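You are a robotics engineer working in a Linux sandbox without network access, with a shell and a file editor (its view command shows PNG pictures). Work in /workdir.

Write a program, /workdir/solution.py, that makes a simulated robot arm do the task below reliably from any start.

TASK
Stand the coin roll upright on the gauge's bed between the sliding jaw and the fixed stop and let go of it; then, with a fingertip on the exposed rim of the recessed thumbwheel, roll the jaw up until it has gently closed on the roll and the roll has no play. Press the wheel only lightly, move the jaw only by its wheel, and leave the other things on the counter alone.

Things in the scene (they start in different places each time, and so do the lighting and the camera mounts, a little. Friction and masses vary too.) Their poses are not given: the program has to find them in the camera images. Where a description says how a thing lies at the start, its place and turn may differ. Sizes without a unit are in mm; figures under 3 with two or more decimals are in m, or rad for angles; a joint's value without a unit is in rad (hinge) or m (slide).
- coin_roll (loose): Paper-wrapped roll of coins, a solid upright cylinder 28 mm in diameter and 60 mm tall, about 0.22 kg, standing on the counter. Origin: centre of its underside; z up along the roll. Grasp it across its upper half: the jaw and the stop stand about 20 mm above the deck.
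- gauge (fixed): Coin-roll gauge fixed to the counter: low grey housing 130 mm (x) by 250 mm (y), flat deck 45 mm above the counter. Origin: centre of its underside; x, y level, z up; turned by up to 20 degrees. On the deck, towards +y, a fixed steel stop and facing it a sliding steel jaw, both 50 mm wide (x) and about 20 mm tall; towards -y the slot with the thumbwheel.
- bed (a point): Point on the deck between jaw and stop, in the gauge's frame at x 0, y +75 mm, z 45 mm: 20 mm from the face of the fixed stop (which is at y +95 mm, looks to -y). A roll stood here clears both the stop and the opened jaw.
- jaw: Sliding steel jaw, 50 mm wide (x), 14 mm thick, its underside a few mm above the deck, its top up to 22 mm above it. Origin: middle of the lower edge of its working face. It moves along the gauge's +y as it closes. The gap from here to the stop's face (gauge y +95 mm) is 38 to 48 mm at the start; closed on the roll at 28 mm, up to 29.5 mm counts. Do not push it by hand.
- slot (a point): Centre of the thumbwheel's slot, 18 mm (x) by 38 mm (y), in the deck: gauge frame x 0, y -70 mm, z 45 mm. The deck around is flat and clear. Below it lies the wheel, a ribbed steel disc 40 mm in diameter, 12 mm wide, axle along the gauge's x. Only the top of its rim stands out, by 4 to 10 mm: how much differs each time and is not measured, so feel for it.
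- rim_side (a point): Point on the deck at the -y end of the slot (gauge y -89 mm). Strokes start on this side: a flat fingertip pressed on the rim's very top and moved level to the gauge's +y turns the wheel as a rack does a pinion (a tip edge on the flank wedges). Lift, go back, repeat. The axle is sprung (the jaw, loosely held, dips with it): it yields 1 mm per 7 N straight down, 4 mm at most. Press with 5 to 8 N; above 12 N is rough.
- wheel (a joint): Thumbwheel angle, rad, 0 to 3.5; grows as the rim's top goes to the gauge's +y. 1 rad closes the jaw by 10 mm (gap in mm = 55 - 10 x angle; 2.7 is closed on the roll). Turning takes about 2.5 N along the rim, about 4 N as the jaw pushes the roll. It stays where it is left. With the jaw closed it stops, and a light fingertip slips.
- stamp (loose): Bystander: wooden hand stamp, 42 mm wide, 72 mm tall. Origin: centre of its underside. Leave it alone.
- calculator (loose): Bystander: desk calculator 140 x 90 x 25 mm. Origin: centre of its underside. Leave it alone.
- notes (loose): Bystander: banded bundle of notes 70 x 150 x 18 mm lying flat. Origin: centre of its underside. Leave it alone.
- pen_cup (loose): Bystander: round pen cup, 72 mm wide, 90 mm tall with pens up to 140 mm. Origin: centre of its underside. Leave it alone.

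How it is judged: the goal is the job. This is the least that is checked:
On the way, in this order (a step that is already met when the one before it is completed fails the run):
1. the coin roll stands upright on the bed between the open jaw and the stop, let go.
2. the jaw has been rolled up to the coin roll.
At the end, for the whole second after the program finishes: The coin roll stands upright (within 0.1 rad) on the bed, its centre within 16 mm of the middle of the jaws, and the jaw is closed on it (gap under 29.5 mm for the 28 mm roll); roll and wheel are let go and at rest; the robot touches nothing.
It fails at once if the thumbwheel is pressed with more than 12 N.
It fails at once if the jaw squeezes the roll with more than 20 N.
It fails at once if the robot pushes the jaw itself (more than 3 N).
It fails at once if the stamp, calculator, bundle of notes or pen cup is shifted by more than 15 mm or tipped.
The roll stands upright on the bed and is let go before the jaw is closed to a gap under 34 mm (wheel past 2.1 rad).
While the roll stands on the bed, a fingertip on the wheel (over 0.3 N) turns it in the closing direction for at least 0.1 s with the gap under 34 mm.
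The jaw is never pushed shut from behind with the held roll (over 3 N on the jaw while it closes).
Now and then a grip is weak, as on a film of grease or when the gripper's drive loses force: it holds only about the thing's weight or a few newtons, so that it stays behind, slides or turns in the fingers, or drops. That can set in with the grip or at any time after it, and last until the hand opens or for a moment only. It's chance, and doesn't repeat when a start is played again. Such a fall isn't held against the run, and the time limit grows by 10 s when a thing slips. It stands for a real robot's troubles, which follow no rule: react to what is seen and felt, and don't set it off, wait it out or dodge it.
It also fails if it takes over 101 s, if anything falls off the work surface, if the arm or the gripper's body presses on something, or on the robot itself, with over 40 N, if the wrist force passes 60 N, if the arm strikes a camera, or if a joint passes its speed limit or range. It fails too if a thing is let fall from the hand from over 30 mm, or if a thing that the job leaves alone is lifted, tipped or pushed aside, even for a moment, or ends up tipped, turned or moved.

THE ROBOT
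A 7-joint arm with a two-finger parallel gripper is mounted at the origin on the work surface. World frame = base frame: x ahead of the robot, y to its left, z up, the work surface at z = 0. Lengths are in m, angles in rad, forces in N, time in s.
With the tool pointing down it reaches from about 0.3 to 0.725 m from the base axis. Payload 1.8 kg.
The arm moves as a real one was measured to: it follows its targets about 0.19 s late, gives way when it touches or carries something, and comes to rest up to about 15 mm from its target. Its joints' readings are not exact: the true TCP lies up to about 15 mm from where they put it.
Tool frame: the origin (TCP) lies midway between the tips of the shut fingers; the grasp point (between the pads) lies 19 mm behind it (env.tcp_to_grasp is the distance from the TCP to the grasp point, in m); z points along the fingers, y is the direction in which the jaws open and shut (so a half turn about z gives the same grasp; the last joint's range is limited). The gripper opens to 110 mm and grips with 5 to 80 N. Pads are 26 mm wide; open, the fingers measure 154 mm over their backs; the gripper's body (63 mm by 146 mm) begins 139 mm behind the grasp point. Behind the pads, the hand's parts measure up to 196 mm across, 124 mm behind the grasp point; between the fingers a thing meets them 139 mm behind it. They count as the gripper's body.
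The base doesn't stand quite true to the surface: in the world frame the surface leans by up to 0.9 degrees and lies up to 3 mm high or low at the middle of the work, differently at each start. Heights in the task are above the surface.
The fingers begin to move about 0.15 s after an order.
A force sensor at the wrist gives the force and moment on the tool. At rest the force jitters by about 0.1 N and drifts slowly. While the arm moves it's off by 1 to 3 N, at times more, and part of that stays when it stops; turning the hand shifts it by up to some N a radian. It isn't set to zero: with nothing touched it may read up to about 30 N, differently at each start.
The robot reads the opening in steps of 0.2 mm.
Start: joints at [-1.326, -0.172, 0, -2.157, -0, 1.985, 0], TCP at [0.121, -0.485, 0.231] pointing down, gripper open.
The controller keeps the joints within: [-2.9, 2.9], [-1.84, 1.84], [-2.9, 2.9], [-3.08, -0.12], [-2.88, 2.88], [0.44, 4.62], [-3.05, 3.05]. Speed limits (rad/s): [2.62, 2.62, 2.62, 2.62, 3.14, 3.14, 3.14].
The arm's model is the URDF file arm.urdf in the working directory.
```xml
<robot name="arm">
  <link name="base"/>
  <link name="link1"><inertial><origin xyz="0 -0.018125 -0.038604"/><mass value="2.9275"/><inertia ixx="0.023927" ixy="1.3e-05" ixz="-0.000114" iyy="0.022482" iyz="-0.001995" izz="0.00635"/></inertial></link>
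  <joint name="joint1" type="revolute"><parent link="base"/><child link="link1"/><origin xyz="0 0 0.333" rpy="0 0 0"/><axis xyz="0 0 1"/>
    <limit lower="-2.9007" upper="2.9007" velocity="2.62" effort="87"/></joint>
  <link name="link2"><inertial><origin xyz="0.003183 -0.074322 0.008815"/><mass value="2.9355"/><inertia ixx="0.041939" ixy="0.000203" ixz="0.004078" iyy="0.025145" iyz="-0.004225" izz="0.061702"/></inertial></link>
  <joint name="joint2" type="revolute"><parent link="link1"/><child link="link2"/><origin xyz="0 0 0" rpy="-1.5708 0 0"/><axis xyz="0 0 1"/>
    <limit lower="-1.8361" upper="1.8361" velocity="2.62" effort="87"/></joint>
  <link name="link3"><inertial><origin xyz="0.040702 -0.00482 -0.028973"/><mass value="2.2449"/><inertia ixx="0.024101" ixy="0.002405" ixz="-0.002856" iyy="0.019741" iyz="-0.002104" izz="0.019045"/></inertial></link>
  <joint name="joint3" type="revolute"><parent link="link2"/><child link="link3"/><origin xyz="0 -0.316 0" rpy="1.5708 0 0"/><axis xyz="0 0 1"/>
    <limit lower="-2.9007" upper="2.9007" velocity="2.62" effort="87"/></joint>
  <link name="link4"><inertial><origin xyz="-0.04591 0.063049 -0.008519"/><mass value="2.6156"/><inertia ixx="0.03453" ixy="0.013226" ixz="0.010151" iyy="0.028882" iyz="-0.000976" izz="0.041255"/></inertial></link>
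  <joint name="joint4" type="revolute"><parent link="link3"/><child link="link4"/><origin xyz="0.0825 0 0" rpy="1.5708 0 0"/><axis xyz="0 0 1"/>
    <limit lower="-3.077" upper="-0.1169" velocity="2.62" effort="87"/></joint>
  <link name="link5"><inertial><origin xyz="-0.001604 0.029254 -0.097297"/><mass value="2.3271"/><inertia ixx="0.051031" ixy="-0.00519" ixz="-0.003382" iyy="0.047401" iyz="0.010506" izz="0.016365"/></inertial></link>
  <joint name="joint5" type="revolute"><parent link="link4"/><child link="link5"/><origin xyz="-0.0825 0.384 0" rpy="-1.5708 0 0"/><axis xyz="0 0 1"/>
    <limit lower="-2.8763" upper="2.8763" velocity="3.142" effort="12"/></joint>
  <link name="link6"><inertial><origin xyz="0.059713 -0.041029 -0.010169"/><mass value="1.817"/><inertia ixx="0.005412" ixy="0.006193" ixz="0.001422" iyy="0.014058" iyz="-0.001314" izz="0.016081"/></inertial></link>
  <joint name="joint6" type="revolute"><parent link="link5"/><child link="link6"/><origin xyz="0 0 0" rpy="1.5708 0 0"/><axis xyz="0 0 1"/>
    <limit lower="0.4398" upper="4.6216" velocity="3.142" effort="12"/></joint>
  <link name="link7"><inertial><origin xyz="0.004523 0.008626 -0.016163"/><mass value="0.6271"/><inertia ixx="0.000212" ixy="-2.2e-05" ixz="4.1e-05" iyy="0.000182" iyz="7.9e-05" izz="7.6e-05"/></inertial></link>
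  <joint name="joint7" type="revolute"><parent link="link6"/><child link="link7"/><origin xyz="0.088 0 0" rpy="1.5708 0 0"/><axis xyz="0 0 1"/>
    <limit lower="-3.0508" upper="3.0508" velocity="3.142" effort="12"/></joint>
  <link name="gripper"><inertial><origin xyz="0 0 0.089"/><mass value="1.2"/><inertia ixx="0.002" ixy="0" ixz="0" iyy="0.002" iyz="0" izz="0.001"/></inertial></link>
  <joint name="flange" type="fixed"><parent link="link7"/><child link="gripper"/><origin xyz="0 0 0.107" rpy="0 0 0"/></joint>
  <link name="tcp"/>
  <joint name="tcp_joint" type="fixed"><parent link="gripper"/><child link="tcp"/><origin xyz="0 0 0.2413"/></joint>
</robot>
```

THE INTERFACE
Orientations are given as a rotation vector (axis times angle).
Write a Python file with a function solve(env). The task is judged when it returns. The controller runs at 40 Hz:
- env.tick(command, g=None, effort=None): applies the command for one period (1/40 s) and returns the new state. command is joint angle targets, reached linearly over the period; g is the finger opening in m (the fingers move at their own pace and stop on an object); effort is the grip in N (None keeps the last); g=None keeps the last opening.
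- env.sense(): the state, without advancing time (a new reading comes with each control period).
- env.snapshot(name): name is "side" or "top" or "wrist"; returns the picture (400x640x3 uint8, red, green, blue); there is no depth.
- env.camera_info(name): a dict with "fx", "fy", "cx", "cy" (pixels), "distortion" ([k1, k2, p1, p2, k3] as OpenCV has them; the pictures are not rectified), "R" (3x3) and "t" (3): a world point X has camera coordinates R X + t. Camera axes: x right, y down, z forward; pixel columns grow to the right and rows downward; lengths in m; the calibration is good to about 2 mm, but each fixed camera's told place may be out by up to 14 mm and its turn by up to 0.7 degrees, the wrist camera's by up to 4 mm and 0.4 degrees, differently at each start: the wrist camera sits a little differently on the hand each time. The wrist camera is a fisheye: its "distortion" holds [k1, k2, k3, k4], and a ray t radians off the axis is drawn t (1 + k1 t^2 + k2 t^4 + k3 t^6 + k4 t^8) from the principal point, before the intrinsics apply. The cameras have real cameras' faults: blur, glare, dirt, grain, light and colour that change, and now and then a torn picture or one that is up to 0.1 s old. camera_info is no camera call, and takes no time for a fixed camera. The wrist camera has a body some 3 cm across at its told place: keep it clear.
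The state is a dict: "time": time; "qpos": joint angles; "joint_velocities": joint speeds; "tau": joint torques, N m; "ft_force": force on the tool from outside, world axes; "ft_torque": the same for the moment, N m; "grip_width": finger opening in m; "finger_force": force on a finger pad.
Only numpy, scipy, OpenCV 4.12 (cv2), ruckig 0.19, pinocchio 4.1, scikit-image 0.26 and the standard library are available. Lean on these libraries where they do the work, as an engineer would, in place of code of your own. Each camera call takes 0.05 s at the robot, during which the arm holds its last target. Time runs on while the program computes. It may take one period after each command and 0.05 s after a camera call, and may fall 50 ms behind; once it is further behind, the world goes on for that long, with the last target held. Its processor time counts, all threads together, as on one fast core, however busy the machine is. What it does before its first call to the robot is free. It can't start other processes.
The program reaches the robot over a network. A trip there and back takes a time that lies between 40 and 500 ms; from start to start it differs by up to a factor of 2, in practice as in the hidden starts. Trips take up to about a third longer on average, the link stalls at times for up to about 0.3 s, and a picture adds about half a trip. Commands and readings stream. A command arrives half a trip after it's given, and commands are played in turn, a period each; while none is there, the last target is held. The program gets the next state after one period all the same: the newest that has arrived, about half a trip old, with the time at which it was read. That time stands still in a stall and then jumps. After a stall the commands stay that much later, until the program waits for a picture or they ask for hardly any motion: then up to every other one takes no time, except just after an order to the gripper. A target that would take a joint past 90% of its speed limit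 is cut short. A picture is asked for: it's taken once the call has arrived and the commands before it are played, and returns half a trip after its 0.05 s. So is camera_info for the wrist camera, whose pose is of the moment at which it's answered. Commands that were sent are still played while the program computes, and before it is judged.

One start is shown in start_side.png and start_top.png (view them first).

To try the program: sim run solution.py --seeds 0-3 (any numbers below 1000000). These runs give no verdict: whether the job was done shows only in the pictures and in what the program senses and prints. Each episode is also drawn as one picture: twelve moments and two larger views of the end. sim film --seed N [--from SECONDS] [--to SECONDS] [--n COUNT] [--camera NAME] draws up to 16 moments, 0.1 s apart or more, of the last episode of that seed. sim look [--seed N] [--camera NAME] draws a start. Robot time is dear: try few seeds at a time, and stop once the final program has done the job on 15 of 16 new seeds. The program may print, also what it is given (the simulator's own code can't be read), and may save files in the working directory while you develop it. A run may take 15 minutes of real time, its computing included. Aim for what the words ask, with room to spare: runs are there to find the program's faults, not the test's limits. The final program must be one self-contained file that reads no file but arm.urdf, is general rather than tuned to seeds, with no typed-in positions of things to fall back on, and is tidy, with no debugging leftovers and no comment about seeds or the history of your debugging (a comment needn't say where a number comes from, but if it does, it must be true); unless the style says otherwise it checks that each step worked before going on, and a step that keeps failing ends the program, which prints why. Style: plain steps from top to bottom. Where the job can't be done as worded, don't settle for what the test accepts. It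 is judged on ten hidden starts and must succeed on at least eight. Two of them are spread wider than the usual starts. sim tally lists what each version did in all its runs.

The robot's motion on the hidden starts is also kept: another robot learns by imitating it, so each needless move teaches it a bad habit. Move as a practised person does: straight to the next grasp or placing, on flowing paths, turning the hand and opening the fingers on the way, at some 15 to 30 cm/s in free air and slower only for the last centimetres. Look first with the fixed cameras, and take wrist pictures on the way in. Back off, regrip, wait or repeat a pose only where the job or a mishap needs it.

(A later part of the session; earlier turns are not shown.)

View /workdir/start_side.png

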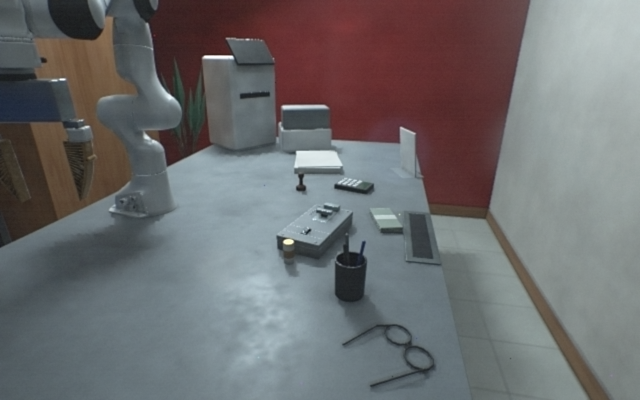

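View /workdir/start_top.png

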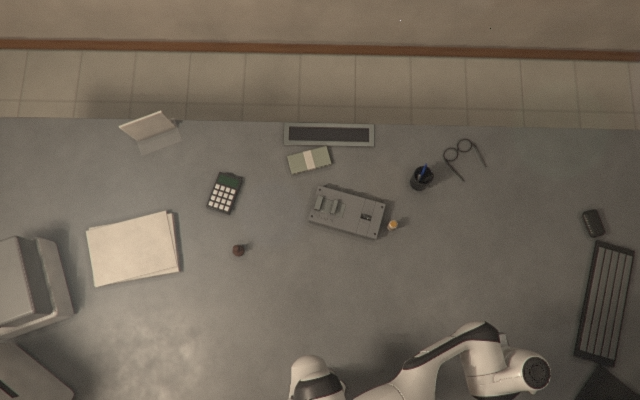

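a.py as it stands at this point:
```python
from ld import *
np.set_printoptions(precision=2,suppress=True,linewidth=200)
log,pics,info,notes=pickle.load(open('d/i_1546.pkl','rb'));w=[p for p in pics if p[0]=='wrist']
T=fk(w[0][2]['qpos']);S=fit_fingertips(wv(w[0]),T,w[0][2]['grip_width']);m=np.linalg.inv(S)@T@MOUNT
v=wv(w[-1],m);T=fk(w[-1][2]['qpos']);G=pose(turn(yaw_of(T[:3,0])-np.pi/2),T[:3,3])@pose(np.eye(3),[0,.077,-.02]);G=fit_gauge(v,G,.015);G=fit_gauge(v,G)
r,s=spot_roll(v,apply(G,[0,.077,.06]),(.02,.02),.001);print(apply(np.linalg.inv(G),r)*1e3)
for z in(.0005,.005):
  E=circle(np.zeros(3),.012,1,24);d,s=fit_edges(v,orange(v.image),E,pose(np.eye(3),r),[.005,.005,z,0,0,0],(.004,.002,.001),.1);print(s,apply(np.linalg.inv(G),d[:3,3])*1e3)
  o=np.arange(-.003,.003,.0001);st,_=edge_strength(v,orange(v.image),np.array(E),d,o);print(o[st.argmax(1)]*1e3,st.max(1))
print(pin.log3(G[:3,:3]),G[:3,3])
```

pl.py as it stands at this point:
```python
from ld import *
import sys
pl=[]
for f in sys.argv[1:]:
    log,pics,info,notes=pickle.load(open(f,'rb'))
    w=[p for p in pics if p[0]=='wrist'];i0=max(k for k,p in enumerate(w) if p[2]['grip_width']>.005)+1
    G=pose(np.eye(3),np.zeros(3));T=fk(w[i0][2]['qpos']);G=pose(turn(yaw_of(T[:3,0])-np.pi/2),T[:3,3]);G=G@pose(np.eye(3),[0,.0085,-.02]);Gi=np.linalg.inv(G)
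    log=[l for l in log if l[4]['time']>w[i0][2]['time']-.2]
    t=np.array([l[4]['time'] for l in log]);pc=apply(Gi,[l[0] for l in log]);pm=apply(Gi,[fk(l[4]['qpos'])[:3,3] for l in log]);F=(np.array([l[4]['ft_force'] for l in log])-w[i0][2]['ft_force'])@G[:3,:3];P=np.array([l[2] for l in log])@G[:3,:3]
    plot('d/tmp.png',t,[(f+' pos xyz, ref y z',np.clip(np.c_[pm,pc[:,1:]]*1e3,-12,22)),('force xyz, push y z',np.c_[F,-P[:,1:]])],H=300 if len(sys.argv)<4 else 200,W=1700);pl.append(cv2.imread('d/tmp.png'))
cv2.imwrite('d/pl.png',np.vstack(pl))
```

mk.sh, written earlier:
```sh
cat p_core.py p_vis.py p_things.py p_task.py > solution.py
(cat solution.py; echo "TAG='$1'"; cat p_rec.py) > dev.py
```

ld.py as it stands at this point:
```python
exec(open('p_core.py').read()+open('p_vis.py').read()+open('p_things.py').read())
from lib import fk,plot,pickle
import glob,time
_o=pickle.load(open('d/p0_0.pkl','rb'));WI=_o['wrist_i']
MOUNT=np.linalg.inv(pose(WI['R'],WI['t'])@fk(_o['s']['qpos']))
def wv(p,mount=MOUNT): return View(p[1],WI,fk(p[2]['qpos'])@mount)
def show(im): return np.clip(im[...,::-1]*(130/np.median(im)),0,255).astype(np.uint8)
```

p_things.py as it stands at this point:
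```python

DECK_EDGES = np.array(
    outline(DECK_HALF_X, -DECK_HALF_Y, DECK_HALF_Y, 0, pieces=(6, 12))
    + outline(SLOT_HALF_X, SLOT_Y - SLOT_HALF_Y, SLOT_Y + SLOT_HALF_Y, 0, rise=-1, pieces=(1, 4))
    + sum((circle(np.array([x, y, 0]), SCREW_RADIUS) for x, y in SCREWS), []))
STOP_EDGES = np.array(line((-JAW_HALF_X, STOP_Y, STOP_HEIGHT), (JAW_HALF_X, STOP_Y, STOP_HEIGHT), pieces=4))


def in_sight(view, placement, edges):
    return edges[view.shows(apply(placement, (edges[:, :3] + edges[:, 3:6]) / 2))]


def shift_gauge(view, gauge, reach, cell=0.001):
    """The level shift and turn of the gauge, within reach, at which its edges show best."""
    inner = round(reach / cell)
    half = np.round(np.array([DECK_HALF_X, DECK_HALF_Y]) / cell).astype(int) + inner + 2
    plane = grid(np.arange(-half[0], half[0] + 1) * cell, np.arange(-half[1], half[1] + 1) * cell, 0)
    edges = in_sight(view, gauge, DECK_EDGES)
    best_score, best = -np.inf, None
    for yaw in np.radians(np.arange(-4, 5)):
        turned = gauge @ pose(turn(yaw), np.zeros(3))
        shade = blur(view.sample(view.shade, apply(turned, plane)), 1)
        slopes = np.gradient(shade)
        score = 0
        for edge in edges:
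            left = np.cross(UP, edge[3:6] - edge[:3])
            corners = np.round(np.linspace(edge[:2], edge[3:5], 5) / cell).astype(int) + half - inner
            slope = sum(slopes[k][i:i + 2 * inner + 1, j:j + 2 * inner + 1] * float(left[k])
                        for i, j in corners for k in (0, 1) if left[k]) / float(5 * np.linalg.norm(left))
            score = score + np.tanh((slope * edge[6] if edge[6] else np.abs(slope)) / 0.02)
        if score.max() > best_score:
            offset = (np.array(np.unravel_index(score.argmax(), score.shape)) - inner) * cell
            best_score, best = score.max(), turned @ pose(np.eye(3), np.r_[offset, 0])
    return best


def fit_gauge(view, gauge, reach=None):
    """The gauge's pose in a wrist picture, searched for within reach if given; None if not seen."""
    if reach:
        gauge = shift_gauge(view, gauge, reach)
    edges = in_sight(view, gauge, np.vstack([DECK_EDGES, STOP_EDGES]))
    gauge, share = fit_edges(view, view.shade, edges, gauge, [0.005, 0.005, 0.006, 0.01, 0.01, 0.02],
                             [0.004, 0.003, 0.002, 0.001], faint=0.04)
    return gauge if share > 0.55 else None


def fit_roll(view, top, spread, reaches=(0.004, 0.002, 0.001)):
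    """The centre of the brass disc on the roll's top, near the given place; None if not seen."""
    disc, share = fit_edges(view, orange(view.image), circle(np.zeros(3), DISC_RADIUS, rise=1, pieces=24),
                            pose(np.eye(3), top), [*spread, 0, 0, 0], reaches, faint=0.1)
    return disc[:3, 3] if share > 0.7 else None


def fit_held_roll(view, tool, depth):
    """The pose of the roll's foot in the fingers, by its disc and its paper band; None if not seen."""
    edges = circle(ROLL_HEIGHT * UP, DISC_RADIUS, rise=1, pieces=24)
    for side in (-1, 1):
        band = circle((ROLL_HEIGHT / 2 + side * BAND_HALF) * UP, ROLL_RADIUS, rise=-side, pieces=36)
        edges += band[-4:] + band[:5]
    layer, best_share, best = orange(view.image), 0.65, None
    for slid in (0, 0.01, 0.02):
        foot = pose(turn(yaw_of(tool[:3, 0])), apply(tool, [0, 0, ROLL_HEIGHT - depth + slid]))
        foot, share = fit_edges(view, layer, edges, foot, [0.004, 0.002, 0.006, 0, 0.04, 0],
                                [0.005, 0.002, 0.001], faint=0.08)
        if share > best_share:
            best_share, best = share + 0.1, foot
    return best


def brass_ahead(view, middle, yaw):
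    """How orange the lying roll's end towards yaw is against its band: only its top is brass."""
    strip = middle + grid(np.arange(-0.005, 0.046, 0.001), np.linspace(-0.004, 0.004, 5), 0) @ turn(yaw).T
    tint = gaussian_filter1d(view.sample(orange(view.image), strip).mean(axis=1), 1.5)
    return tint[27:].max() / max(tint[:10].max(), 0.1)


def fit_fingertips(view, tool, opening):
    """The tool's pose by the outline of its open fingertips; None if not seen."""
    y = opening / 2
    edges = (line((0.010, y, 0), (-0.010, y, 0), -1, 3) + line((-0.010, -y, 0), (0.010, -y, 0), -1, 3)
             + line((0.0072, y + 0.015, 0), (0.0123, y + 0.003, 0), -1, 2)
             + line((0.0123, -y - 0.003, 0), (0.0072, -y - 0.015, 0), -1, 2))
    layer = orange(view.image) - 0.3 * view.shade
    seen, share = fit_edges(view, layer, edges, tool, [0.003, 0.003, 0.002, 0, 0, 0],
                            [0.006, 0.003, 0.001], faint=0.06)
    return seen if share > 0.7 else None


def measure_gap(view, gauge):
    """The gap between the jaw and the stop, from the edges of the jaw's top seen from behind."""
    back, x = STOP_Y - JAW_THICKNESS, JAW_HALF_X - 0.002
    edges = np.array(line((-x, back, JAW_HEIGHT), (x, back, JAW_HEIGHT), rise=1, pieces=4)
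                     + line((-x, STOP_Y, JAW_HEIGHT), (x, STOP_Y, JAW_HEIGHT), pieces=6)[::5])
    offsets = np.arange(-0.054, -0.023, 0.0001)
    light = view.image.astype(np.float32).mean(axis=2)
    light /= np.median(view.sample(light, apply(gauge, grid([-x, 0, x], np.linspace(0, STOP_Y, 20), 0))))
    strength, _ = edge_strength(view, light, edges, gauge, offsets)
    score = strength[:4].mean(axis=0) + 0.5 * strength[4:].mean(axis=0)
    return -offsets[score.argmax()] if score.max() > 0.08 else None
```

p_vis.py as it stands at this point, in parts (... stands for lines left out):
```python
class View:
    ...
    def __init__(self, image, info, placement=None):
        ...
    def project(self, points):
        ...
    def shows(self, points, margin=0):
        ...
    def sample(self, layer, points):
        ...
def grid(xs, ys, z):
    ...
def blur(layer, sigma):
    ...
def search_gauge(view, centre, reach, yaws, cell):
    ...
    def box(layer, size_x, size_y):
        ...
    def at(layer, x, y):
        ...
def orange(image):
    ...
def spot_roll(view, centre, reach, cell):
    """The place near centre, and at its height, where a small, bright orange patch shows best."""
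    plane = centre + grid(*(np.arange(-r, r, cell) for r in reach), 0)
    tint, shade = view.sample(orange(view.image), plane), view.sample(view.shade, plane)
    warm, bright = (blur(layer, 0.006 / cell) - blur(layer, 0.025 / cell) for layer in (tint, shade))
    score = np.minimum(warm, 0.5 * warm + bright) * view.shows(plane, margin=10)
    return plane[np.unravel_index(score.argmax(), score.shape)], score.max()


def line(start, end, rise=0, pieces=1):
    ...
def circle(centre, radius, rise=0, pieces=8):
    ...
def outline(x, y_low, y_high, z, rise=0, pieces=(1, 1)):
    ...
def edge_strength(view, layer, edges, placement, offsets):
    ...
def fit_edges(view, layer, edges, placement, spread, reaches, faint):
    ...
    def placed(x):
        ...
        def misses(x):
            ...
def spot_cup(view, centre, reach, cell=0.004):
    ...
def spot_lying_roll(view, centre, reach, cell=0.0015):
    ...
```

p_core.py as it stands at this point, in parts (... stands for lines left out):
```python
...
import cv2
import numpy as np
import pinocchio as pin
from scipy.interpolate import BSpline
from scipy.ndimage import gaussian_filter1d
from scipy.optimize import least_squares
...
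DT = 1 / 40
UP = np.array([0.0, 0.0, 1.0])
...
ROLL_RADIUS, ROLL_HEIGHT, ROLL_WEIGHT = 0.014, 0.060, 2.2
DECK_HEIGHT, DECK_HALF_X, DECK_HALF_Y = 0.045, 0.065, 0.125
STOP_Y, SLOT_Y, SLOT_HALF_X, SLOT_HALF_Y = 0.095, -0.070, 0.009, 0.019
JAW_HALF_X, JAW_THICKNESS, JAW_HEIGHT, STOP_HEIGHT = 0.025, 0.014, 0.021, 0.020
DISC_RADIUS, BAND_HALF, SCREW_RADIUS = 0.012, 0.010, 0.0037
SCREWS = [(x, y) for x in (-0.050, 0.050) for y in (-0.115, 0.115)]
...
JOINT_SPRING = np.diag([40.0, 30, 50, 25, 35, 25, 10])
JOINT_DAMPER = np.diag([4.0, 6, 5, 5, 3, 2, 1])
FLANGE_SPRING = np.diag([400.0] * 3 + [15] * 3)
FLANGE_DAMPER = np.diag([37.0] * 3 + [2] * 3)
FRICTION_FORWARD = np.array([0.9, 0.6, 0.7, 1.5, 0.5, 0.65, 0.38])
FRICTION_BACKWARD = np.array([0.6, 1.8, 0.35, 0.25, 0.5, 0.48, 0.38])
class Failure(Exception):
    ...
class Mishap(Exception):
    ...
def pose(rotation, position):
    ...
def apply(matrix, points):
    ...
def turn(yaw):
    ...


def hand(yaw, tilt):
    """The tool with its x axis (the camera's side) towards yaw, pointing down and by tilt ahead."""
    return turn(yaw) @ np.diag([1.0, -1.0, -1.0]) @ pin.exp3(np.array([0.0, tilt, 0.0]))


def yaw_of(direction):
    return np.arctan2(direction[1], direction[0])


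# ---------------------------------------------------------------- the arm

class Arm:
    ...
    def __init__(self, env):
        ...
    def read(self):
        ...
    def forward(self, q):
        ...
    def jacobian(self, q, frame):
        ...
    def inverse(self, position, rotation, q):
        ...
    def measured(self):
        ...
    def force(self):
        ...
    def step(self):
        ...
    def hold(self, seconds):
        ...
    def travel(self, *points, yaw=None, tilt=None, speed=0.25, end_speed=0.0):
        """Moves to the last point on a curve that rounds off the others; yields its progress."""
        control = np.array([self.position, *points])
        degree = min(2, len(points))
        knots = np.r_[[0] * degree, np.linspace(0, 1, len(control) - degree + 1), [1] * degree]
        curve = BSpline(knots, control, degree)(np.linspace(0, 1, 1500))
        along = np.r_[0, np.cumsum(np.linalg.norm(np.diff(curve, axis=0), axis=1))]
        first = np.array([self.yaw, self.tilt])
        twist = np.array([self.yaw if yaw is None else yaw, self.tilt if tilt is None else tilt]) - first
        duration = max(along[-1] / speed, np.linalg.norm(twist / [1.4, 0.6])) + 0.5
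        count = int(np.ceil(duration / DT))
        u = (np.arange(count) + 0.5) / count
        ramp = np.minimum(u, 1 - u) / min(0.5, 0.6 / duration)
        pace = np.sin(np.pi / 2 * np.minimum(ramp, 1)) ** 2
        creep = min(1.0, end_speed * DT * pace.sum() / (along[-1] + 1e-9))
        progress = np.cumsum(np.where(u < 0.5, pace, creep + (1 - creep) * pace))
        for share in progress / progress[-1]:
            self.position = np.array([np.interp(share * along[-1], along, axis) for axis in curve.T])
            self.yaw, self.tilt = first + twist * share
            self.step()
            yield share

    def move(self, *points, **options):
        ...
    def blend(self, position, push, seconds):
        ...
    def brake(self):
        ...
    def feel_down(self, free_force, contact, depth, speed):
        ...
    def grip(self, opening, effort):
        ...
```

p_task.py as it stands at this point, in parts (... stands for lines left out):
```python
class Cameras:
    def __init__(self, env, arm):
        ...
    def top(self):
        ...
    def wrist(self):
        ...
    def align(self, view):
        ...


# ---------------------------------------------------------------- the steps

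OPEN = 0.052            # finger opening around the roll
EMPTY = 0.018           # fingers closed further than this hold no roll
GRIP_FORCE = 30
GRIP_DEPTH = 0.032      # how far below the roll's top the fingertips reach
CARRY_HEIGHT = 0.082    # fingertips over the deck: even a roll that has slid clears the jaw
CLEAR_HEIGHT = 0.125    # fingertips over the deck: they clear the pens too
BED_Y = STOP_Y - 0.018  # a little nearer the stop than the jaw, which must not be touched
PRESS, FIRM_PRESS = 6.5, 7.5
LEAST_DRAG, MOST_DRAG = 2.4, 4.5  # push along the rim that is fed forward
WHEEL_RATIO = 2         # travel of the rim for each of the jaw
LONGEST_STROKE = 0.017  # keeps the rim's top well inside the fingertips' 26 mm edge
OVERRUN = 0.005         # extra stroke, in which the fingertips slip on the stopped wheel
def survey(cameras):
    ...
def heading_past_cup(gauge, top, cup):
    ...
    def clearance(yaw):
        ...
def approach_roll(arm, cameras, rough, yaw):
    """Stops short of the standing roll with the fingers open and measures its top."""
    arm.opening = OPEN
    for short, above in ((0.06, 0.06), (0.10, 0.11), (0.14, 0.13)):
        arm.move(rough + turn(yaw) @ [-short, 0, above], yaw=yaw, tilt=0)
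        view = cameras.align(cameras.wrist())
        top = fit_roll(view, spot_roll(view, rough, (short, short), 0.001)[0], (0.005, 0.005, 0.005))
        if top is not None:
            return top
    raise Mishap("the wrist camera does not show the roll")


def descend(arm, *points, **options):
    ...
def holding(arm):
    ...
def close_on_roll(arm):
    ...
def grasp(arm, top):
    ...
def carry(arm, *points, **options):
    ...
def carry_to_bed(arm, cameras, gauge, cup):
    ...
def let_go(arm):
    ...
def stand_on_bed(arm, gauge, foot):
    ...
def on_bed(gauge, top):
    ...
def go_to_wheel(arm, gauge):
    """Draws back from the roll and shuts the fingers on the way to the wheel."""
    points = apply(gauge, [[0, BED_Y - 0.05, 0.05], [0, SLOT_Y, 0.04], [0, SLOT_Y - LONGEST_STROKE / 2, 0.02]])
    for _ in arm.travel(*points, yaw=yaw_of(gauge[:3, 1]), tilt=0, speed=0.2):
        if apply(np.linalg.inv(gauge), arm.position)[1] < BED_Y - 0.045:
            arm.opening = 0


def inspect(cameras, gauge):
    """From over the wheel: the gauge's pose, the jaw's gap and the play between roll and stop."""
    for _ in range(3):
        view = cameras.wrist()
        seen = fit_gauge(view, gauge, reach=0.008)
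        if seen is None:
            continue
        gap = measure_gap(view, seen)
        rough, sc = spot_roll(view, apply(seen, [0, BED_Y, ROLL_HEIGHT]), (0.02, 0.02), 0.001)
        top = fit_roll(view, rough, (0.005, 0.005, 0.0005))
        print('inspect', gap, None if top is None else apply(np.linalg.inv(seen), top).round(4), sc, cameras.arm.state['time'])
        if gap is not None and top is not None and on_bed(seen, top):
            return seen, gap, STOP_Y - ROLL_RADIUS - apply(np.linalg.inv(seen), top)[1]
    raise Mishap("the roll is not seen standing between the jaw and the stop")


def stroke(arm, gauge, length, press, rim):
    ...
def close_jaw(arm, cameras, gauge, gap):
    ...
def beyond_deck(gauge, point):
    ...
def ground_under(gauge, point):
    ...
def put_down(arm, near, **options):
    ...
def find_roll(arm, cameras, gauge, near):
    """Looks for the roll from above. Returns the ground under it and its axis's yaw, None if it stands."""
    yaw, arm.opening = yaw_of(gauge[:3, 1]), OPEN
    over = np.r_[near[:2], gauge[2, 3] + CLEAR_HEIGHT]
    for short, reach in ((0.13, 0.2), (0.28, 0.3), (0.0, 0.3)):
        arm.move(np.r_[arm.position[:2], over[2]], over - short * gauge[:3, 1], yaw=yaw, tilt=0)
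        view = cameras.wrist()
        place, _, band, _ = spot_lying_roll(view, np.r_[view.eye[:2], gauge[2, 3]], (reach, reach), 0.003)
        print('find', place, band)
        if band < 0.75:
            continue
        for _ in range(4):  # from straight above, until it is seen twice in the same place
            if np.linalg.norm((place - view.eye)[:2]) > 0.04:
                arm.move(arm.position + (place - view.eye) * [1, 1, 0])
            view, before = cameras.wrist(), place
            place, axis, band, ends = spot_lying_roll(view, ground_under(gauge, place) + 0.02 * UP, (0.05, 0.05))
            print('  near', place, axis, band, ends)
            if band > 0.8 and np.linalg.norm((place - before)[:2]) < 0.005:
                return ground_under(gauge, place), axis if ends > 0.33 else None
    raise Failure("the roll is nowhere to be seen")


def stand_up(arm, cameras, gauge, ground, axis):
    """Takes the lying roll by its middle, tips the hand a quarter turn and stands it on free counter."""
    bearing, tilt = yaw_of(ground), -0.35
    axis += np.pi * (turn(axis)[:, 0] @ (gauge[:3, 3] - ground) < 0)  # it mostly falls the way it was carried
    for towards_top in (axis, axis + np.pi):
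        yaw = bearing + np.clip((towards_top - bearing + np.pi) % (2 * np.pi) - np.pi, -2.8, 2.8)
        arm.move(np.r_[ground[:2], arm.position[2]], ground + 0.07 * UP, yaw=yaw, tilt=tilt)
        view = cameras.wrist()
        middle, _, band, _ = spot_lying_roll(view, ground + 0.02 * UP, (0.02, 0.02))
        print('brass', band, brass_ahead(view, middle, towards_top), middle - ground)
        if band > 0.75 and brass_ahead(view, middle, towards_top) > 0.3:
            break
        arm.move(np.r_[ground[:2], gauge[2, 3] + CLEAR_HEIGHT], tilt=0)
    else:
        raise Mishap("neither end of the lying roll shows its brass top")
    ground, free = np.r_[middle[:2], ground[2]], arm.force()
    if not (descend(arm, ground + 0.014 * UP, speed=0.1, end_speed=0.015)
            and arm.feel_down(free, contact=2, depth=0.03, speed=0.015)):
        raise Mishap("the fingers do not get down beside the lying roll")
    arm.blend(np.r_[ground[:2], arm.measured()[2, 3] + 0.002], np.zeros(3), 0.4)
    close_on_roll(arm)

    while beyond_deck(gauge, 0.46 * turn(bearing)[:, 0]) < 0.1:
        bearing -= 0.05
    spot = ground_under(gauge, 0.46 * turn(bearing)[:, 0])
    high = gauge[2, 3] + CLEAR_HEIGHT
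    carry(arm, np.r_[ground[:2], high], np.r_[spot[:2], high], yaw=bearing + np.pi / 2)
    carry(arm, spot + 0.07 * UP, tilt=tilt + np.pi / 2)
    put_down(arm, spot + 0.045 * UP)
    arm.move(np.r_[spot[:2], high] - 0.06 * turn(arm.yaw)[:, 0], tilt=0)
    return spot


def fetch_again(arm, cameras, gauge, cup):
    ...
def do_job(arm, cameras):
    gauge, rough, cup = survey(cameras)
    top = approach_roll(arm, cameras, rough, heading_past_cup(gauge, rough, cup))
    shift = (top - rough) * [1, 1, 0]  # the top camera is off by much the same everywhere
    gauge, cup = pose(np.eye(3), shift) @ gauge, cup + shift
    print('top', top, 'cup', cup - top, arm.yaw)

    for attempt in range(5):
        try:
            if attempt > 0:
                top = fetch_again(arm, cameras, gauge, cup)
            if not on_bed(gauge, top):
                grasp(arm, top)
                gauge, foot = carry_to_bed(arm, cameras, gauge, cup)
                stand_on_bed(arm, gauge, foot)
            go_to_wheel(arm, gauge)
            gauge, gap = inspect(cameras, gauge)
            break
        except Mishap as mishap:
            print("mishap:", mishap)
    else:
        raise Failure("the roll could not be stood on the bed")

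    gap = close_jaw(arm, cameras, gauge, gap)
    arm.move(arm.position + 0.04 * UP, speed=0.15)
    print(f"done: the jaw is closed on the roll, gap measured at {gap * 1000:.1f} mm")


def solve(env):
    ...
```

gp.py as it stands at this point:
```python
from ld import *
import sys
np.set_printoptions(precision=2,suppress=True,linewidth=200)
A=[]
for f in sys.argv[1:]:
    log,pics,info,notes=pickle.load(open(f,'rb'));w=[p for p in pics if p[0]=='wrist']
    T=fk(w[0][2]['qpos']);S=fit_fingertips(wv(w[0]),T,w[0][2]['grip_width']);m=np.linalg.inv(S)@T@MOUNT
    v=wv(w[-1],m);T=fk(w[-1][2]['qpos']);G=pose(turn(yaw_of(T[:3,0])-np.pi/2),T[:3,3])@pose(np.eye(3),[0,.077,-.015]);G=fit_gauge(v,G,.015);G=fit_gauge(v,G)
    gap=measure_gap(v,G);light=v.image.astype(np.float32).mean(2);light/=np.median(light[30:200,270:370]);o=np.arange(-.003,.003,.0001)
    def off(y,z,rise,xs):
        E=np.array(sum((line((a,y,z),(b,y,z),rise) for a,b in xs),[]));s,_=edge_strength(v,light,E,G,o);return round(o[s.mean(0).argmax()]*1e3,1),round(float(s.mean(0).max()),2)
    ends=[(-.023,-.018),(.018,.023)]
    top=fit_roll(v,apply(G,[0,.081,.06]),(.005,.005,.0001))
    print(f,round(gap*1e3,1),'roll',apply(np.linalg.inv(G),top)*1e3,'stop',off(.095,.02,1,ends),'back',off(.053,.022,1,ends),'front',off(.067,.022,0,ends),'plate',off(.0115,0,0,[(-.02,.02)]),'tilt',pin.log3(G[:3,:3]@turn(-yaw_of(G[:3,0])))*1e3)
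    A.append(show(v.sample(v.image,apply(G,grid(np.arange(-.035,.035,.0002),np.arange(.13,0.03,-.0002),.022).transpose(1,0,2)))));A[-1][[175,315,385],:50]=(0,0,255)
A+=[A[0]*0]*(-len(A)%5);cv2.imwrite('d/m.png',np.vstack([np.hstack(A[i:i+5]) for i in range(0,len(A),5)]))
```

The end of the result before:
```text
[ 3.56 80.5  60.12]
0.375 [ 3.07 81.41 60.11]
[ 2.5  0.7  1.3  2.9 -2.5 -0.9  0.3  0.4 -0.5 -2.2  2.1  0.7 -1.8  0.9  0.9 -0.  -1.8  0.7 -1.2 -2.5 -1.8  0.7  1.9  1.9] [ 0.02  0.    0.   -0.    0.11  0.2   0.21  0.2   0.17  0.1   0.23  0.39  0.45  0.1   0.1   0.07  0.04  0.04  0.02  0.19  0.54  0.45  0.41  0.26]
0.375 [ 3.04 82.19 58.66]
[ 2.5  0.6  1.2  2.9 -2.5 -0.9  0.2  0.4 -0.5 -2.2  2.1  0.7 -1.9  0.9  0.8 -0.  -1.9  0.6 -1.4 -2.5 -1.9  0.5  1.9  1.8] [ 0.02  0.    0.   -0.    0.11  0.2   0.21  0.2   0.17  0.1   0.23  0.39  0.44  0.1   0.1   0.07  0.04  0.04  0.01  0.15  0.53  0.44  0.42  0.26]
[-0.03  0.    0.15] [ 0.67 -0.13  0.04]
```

```bash
cd /workdir; python3 - <<'E'
s=open('p_things.py').read()
i=s.index("def fit_roll");j=s.index("def fit_held_roll")
s=s[:i]+'''def fit_roll(view, near, reach, height_spread, cell=0.001):
    """The centre of the brass disc on the standing roll's top, within reach of near; None if not seen."""
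    half, layer = round(0.017 / cell), orange(view.image)
    plane = near + grid(*[np.arange(-reach - half * cell, reach + half * cell, cell)] * 2, 0)
    disc = np.linalg.norm(grid(*[np.arange(-half, half + 1) * cell] * 2, 0), axis=-1) < DISC_RADIUS
    places = plane[half:-half, half:-half]
    score = cv2.matchTemplate(view.sample(layer, plane), disc.astype(np.float32), cv2.TM_CCOEFF_NORMED)
    rough = places[np.unravel_index((score * view.shows(places, margin=8)).argmax(), score.shape)]
    top, share = fit_edges(view, layer, circle(np.zeros(3), DISC_RADIUS, rise=1, pieces=24), pose(np.eye(3), rough),
                           [0.005, 0.005, height_spread, 0, 0, 0], [0.003, 0.002, 0.001], faint=0.08)
    return top[:3, 3] if share > 0.6 else None


'''+s[j:]
open('p_things.py','w').write(s)
s=open('p_vis.py').read()
s=s.replace(" * view.shows(plane, margin=10)","")
open('p_vis.py','w').write(s)
s=open('p_core.py').read()
i=s.index("        for share in progress / progress[-1]:");j=s.index("    def move(")
s=s[:i]+'''        progress /= progress[-1]
        positions = np.column_stack([np.interp(progress * along[-1], along, axis) for axis in curve.T])
        angles = first + twist * progress[:, None]
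        q = self.q
        for k in [*range(0, count, 4), -1]:  # a path that leaves the arm's reach is refused at once
            q = self.inverse(positions[k], hand(*angles[k]), q)
        for self.position, (self.yaw, self.tilt) in zip(positions, angles):
            self.step()
            yield

'''+s[j:]
s=s.replace("rounds off the others; yields its progress.","rounds off the others, yielding after each period.")
s=s.replace('''def yaw_of(''','''def within_reach(point):
    return np.r_[point[:2] * np.clip(np.hypot(*point[:2]), 0.3, 0.72) / np.hypot(*point[:2]), point[2]]


def yaw_of(''')
open('p_core.py','w').write(s)
s=open('p_task.py').read()
s=s.replace("fit_roll(view, spot_roll(view, rough, (short, short), 0.001)[0], (0.005, 0.005, 0.005))","fit_roll(view, rough, reach=short, height_spread=0.005)")
s=s.replace('''        rough, sc = spot_roll(view, apply(seen, [0, BED_Y, ROLL_HEIGHT]), (0.02, 0.02), 0.001)
        top = fit_roll(view, rough, (0.005, 0.005, 0.0005))
''','''        top = fit_roll(view, apply(seen, [0, BED_Y, ROLL_HEIGHT]), reach=0.016, height_spread=0.0005)
''').replace(".round(4), sc,",".round(4),")
s=s.replace("gauge, gap = inspect(cameras, gauge)\n            break","gauge, gap, _ = inspect(cameras, gauge)\n            break")
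s=s.replace("arm.move(rough + turn(yaw) @ [-short, 0, above], yaw","arm.move(within_reach(rough + turn(yaw) @ [-short, 0, above]), yaw")
s=s.replace("over - short * gauge[:3, 1], yaw","within_reach(over - short * gauge[:3, 1]), yaw")
s=s.replace("arm.move(arm.position + (place - view.eye) * [1, 1, 0])","arm.move(within_reach(arm.position + (place - view.eye) * [1, 1, 0]))")
s=s.replace("GRIP_DEPTH = 0.032","GRIP_DEPTH = 0.026")
s=s.replace('''    points = apply(gauge, [[0, BED_Y - 0.05, 0.05], [0, SLOT_Y, 0.04], [0, SLOT_Y - LONGEST_STROKE / 2, 0.02]])
    for _ in arm.travel(*points,''','''    rise = np.r_[arm.position[:2], max(arm.position[2], gauge[2, 3] + 0.05)]
    points = apply(gauge, [[0, SLOT_Y + 0.02, 0.05], [0, SLOT_Y - LONGEST_STROKE / 2, 0.02]])
    for _ in arm.travel(rise, *points,''')
s=s.replace("        arm.move(np.r_[ground[:2], arm.position[2]], ground + 0.07 * UP, yaw=yaw, tilt=tilt)","        short = ground + turn(yaw) @ [-0.025, 0, 0.07]\n        arm.move(np.r_[short[:2], arm.position[2]], short, yaw=yaw, tilt=tilt)")
s=s.replace("(descend(arm, ground + 0.014 * UP,","(descend(arm, ground + 0.05 * UP, ground + 0.014 * UP,")
open('p_task.py','w').write(s)
s=open('p_things.py').read()
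s=s.replace("for slid in (0, 0.01, 0.02):","for slid in (-0.003, 0.008, 0.018):")
open('p_things.py','w').write(s)
E
cat > a.py <<'E'
from ld import *
np.set_printoptions(precision=1,suppress=True,linewidth=200)
for f in sorted(glob.glob('d/[cgi]_*')):
  log,pics,info,notes=pickle.load(open(f,'rb'));w=[p for p in pics if p[0]=='wrist']
  v=wv(w[0]);T=fk(w[0][2]['qpos']);r0=fit_roll(v,apply(T,[.06,0,.06]),.06,.005)
  v=wv(w[-1]);T=fk(w[-1][2]['qpos']);G=pose(turn(yaw_of(T[:3,0])-np.pi/2),T[:3,3])@pose(np.eye(3),[0,.077,-.02]);G=fit_gauge(v,G,.015);G=fit_gauge(v,G)
  r=fit_roll(v,apply(G,[0,.077,.06]),.016,.0005);print(f,r0*1e3,apply(np.linalg.inv(G),r)*1e3,fit_roll(v,apply(G,[0,0,.06]),.03,.005))
for f in sorted(glob.glob('d/[gh]_*')):
    log,pics,info,notes=pickle.load(open(f,'rb'));w=[p for p in pics if p[0]=='wrist']
    for p in w:
        T=fk(p[2]['qpos'])
        if T[2,2]>-.97:
            v=wv(p);v.shows=lambda p,margin:1;m,ax,b,e=spot_lying_roll(v,T[:3,3]-UP*.05,(.02,.02));print(f,(m-T[:3,3])*1e3,b,e,brass_ahead(v,m,yaw_of(T[:3,0])))
E
python3 a.py; sh mk.sh j; sim run dev.py --seeds 114,119,142,135
```

```text
d/c_4018.pkl [ 489.  -369.3   56.3] [-0.4 81.3 59.8] None
d/c_766.pkl [ 549.  -327.7   58.4] [ 1.9 80.6 60.2] None
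d/g_1592.pkl [ 420.2 -362.6   51.7] [ 0.4 81.1 59.7] None
d/g_4832.pkl [ 419.6 -413.5   63.8] [ 0.6 82.  60.2] None
d/i_10619.pkl [ 573.7 -416.8   60. ] [ 1.  75.9 59.7] None
d/i_1546.pkl [ 451.  -459.8   59.1] [-2.2 75.1 59.8] None
d/i_3702.pkl [ 641.8 -236.6   60. ] [ 0.3 75.8 59.8] None
d/i_5555.pkl [ 590.9 -315.6   55. ] [ 0.9 75.1 59.7] None
d/g_1592.pkl [  4.  -2. -50.] 0.5795868 0.49065992 1.3622537
d/g_4832.pkl [ -2.   -6.5 -50. ] 0.7269661 0.5685195 1.2081083
d/h_1592.pkl [  5.5   8.5 -50. ] 0.8353431 0.40146676 0.132327
seed 114: ran (25.37 s, 0.55 s of it while the program computed)
  peaks (forces smoothed over 0.04 s; joint_speed as a share of its limit): {'wrist_N': 8.76, 'joint_speed': 0.41}
  printed:
    log 1546
    top [ 0.45044317 -0.45708077  0.05937504] cup [0.228      0.1        0.00062496] 1.7016960206944713
    held [ 3.04659222e-04 -5.84153200e-05  2.97351522e-02] 0.023144022448604133
    seat [ 9.03603865e-05 -8.73994730e-04  1.36071847e-03]
    inspect 0.038099999999999544 [-0.0017  0.0759  0.0598] 13.2333
    stroke [15.6 17.1 10.5 -0.2  6.8  3.6]
    inspect 0.030499999999999326 [-0.0018  0.0785  0.0599] 18.3583
    stroke [13.   8.9  9.8 -0.3  6.8  5.7]
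    inspect 0.027699999999999246 [-0.0022  0.0811  0.0599] 22.9833
    done: the jaw is closed on the roll, gap measured at 27.7 mm
seed 119: ran (40.42 s, 1.01 s of it while the program computed)
  peaks (forces smoothed over 0.04 s; joint_speed as a share of its limit): {'wrist_N': 10.83, 'joint_speed': 0.43}
  printed:
    log 3702
    top [ 0.64544899 -0.24161305  0.05945023] cup [ 0.036      -0.092       0.00054977] -1.134464013796314
    held [-1.78708480e-03  4.75650330e-05  3.07099001e-02] -0.012395187264639713
    seat [ 0.00048533 -0.00035478  0.00375174]
    inspect 0.04189999999999965 [0.     0.0756 0.0598] 13.8417
    stroke [17.  18.1  8.2  0.9  7.   2.7]
    inspect 0.03579999999999948 [0.0001 0.0762 0.0598] 19.4
    stroke [13.3 11.8  8.   1.1  7.5  3.2]
    inspect 0.030499999999999326 [0.0001 0.0816 0.0598] 24.5167
    stroke [13.   8.3  8.3  0.5  7.2  6.8]
    inspect 0.030499999999999326 [0.0001 0.0818 0.0598] 29.2167
    stroke [13.   9.5  8.7  2.5  5.4  5.6]
    inspect 0.030699999999999332 [0.0002 0.0817 0.0598] 34.025
    stroke [13.4 10.3  8.4  2.5  5.4  5.4]
    inspect 0.030499999999999326 [0.0002 0.0818 0.0598] 38.8833
    stopped: the jaw does not close further than a gap of 30.5 mm
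seed 142: ran (34.0 s, 0.85 s of it while the program computed)
  peaks (forces smoothed over 0.04 s; joint_speed as a share of its limit): {'wrist_N': 9.29, 'joint_speed': 0.34}
  printed:
    log 5387
    top [ 0.41779375 -0.18381551  0.05796699] cup [ 0.268      -0.156       0.00203301] 1.8762289458939043
    held [ 0.0025272  -0.00021255  0.03295566] 0.007698620222380865
    seat [ 0.00042905 -0.00069338  0.00170105]
    inspect 0.04589999999999977 [-0.001   0.0758  0.0603] 12.775
    stroke [16.6 17.7  9.2  0.3  6.6  2.3]
    inspect 0.0365999999999995 [-0.0011  0.0756  0.0604] 17.7333
    stroke [14.1 13.2  9.3  0.4  7.5  3.3]
    inspect 0.02989999999999931 [-0.0008  0.0806  0.0604] 22.6583
    stroke [11.8 10.   9.5  0.2  7.1  5.3]
    inspect 0.029499999999999298 [-0.0011  0.0816  0.0604] 27.1083
    stroke [11.   9.5  9.4  0.4  7.7  5.3]
    inspect 0.029399999999999295 [-0.0011  0.0816  0.0604] 31.6
    done: the jaw is closed on the roll, gap measured at 29.4 mm
seed 135: ran (27.02 s, 0.54 s of it while the program computed)
  peaks (forces smoothed over 0.04 s; joint_speed as a share of its limit): {'wrist_N': 8.46, 'joint_speed': 0.4}
  printed:
    log 11414
    top [ 0.52031359 -0.40246467  0.06264257] cup [ 0.18        0.028      -0.00264257] 1.9198621771937625
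    held [-5.10753001e-04  9.15610757e-07  3.11207733e-02] 0.026408463470114184
    seat [ 0.00036786 -0.00051622 -0.00279299]
    inspect 0.037099999999999515 [-0.0005  0.0757  0.0601] 14.7
    stroke [14.6 14.7 11.9  1.   6.9  3.4]
    inspect 0.031199999999999346 [-0.0005  0.078   0.0603] 19.6667
    stroke [14.4 11.4 13.1  0.7  7.   5.5]
    inspect 0.026899999999999223 [-0.001   0.0821  0.0604] 24.5417
    done: the jaw is closed on the roll, gap measured at 26.9 mm
seed 114 drawn, picture: /workdir/pics/film_25_114.png
seed 119 drawn, picture: /workdir/pics/film_25_119.png
seed 135 drawn, picture: /workdir/pics/film_25_135.png
seed 142 drawn, picture: /workdir/pics/film_25_142.png
4 run
```

```bash
cd /workdir; sed -i 's/(.005,.005,.0001))/.016,.0001)/; s/\[0,.077,-.015\]/[0,.077,-.017]/' gp.py; python3 gp.py d/j_* d/c_* d/g_*; python3 pl.py d/j_3702.pkl d/j_5387.pkl
```

View /workdir/d/m.png

View /workdir/d/pl.png

```text
d/j_11414.pkl 26.1 roll [-0.39 82.82 60.04] stop (np.float64(0.5), 0.76) back (np.float64(1.6), 0.53) front (np.float64(0.1), 0.43) plate (np.float64(0.3), 0.15) tilt [-15.33  -4.57   0.01]
d/j_1546.pkl 27.6 roll [-2.22 81.32 59.98] stop (np.float64(0.4), 0.96) back (np.float64(-0.1), 0.61) front (np.float64(-1.8), 0.3) plate (np.float64(-0.8), 0.45) tilt [-28.53   3.91   0.11]
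d/j_3702.pkl 30.4 roll [-0.1  81.84 59.99] stop (np.float64(0.3), 0.05) back (np.float64(-2.4), 0.32) front (np.float64(-0.7), 0.37) plate (np.float64(-1.4), 0.42) tilt [ 1.23 -4.6   0.  ]
d/j_5387.pkl 29.4 roll [-0.74 81.6  60.02] stop (np.float64(0.3), 1.43) back (np.float64(-1.1), 0.74) front (np.float64(-1.8), 0.68) plate (np.float64(-2.3), 0.19) tilt [-12.44  -1.25   0.02]
d/c_4018.pkl 27.5 roll [-0.5  81.19 60.  ] stop (np.float64(-0.2), 0.89) back (np.float64(0.3), 0.57) front (np.float64(-1.3), 0.23) plate (np.float64(-0.1), 0.43) tilt [ -8.46 -14.83  -0.07]
d/c_766.pkl 28.7 roll [ 1.99 80.65 59.99] stop (np.float64(0.3), 1.03) back (np.float64(-0.8), 0.63) front (np.float64(-2.2), 0.6) plate (np.float64(-1.5), 0.12) tilt [-6.67 -8.21 -0.02]
d/g_1592.pkl 28.5 roll [ 0.36 80.96 59.98] stop (np.float64(-0.3), 0.58) back (np.float64(-0.7), 0.62) front (np.float64(-2.6), 0.2) plate (np.float64(-0.7), 0.31) tilt [ -1.34 -13.05   0.01]
d/g_4832.pkl 27.0 roll [ 0.6  82.1  60.02] stop (np.float64(0.4), 0.93) back (np.float64(0.9), 0.53) front (np.float64(0.1), 0.34) plate (np.float64(-1.2), 0.3) tilt [-10.06  -8.63  -0.04]
```

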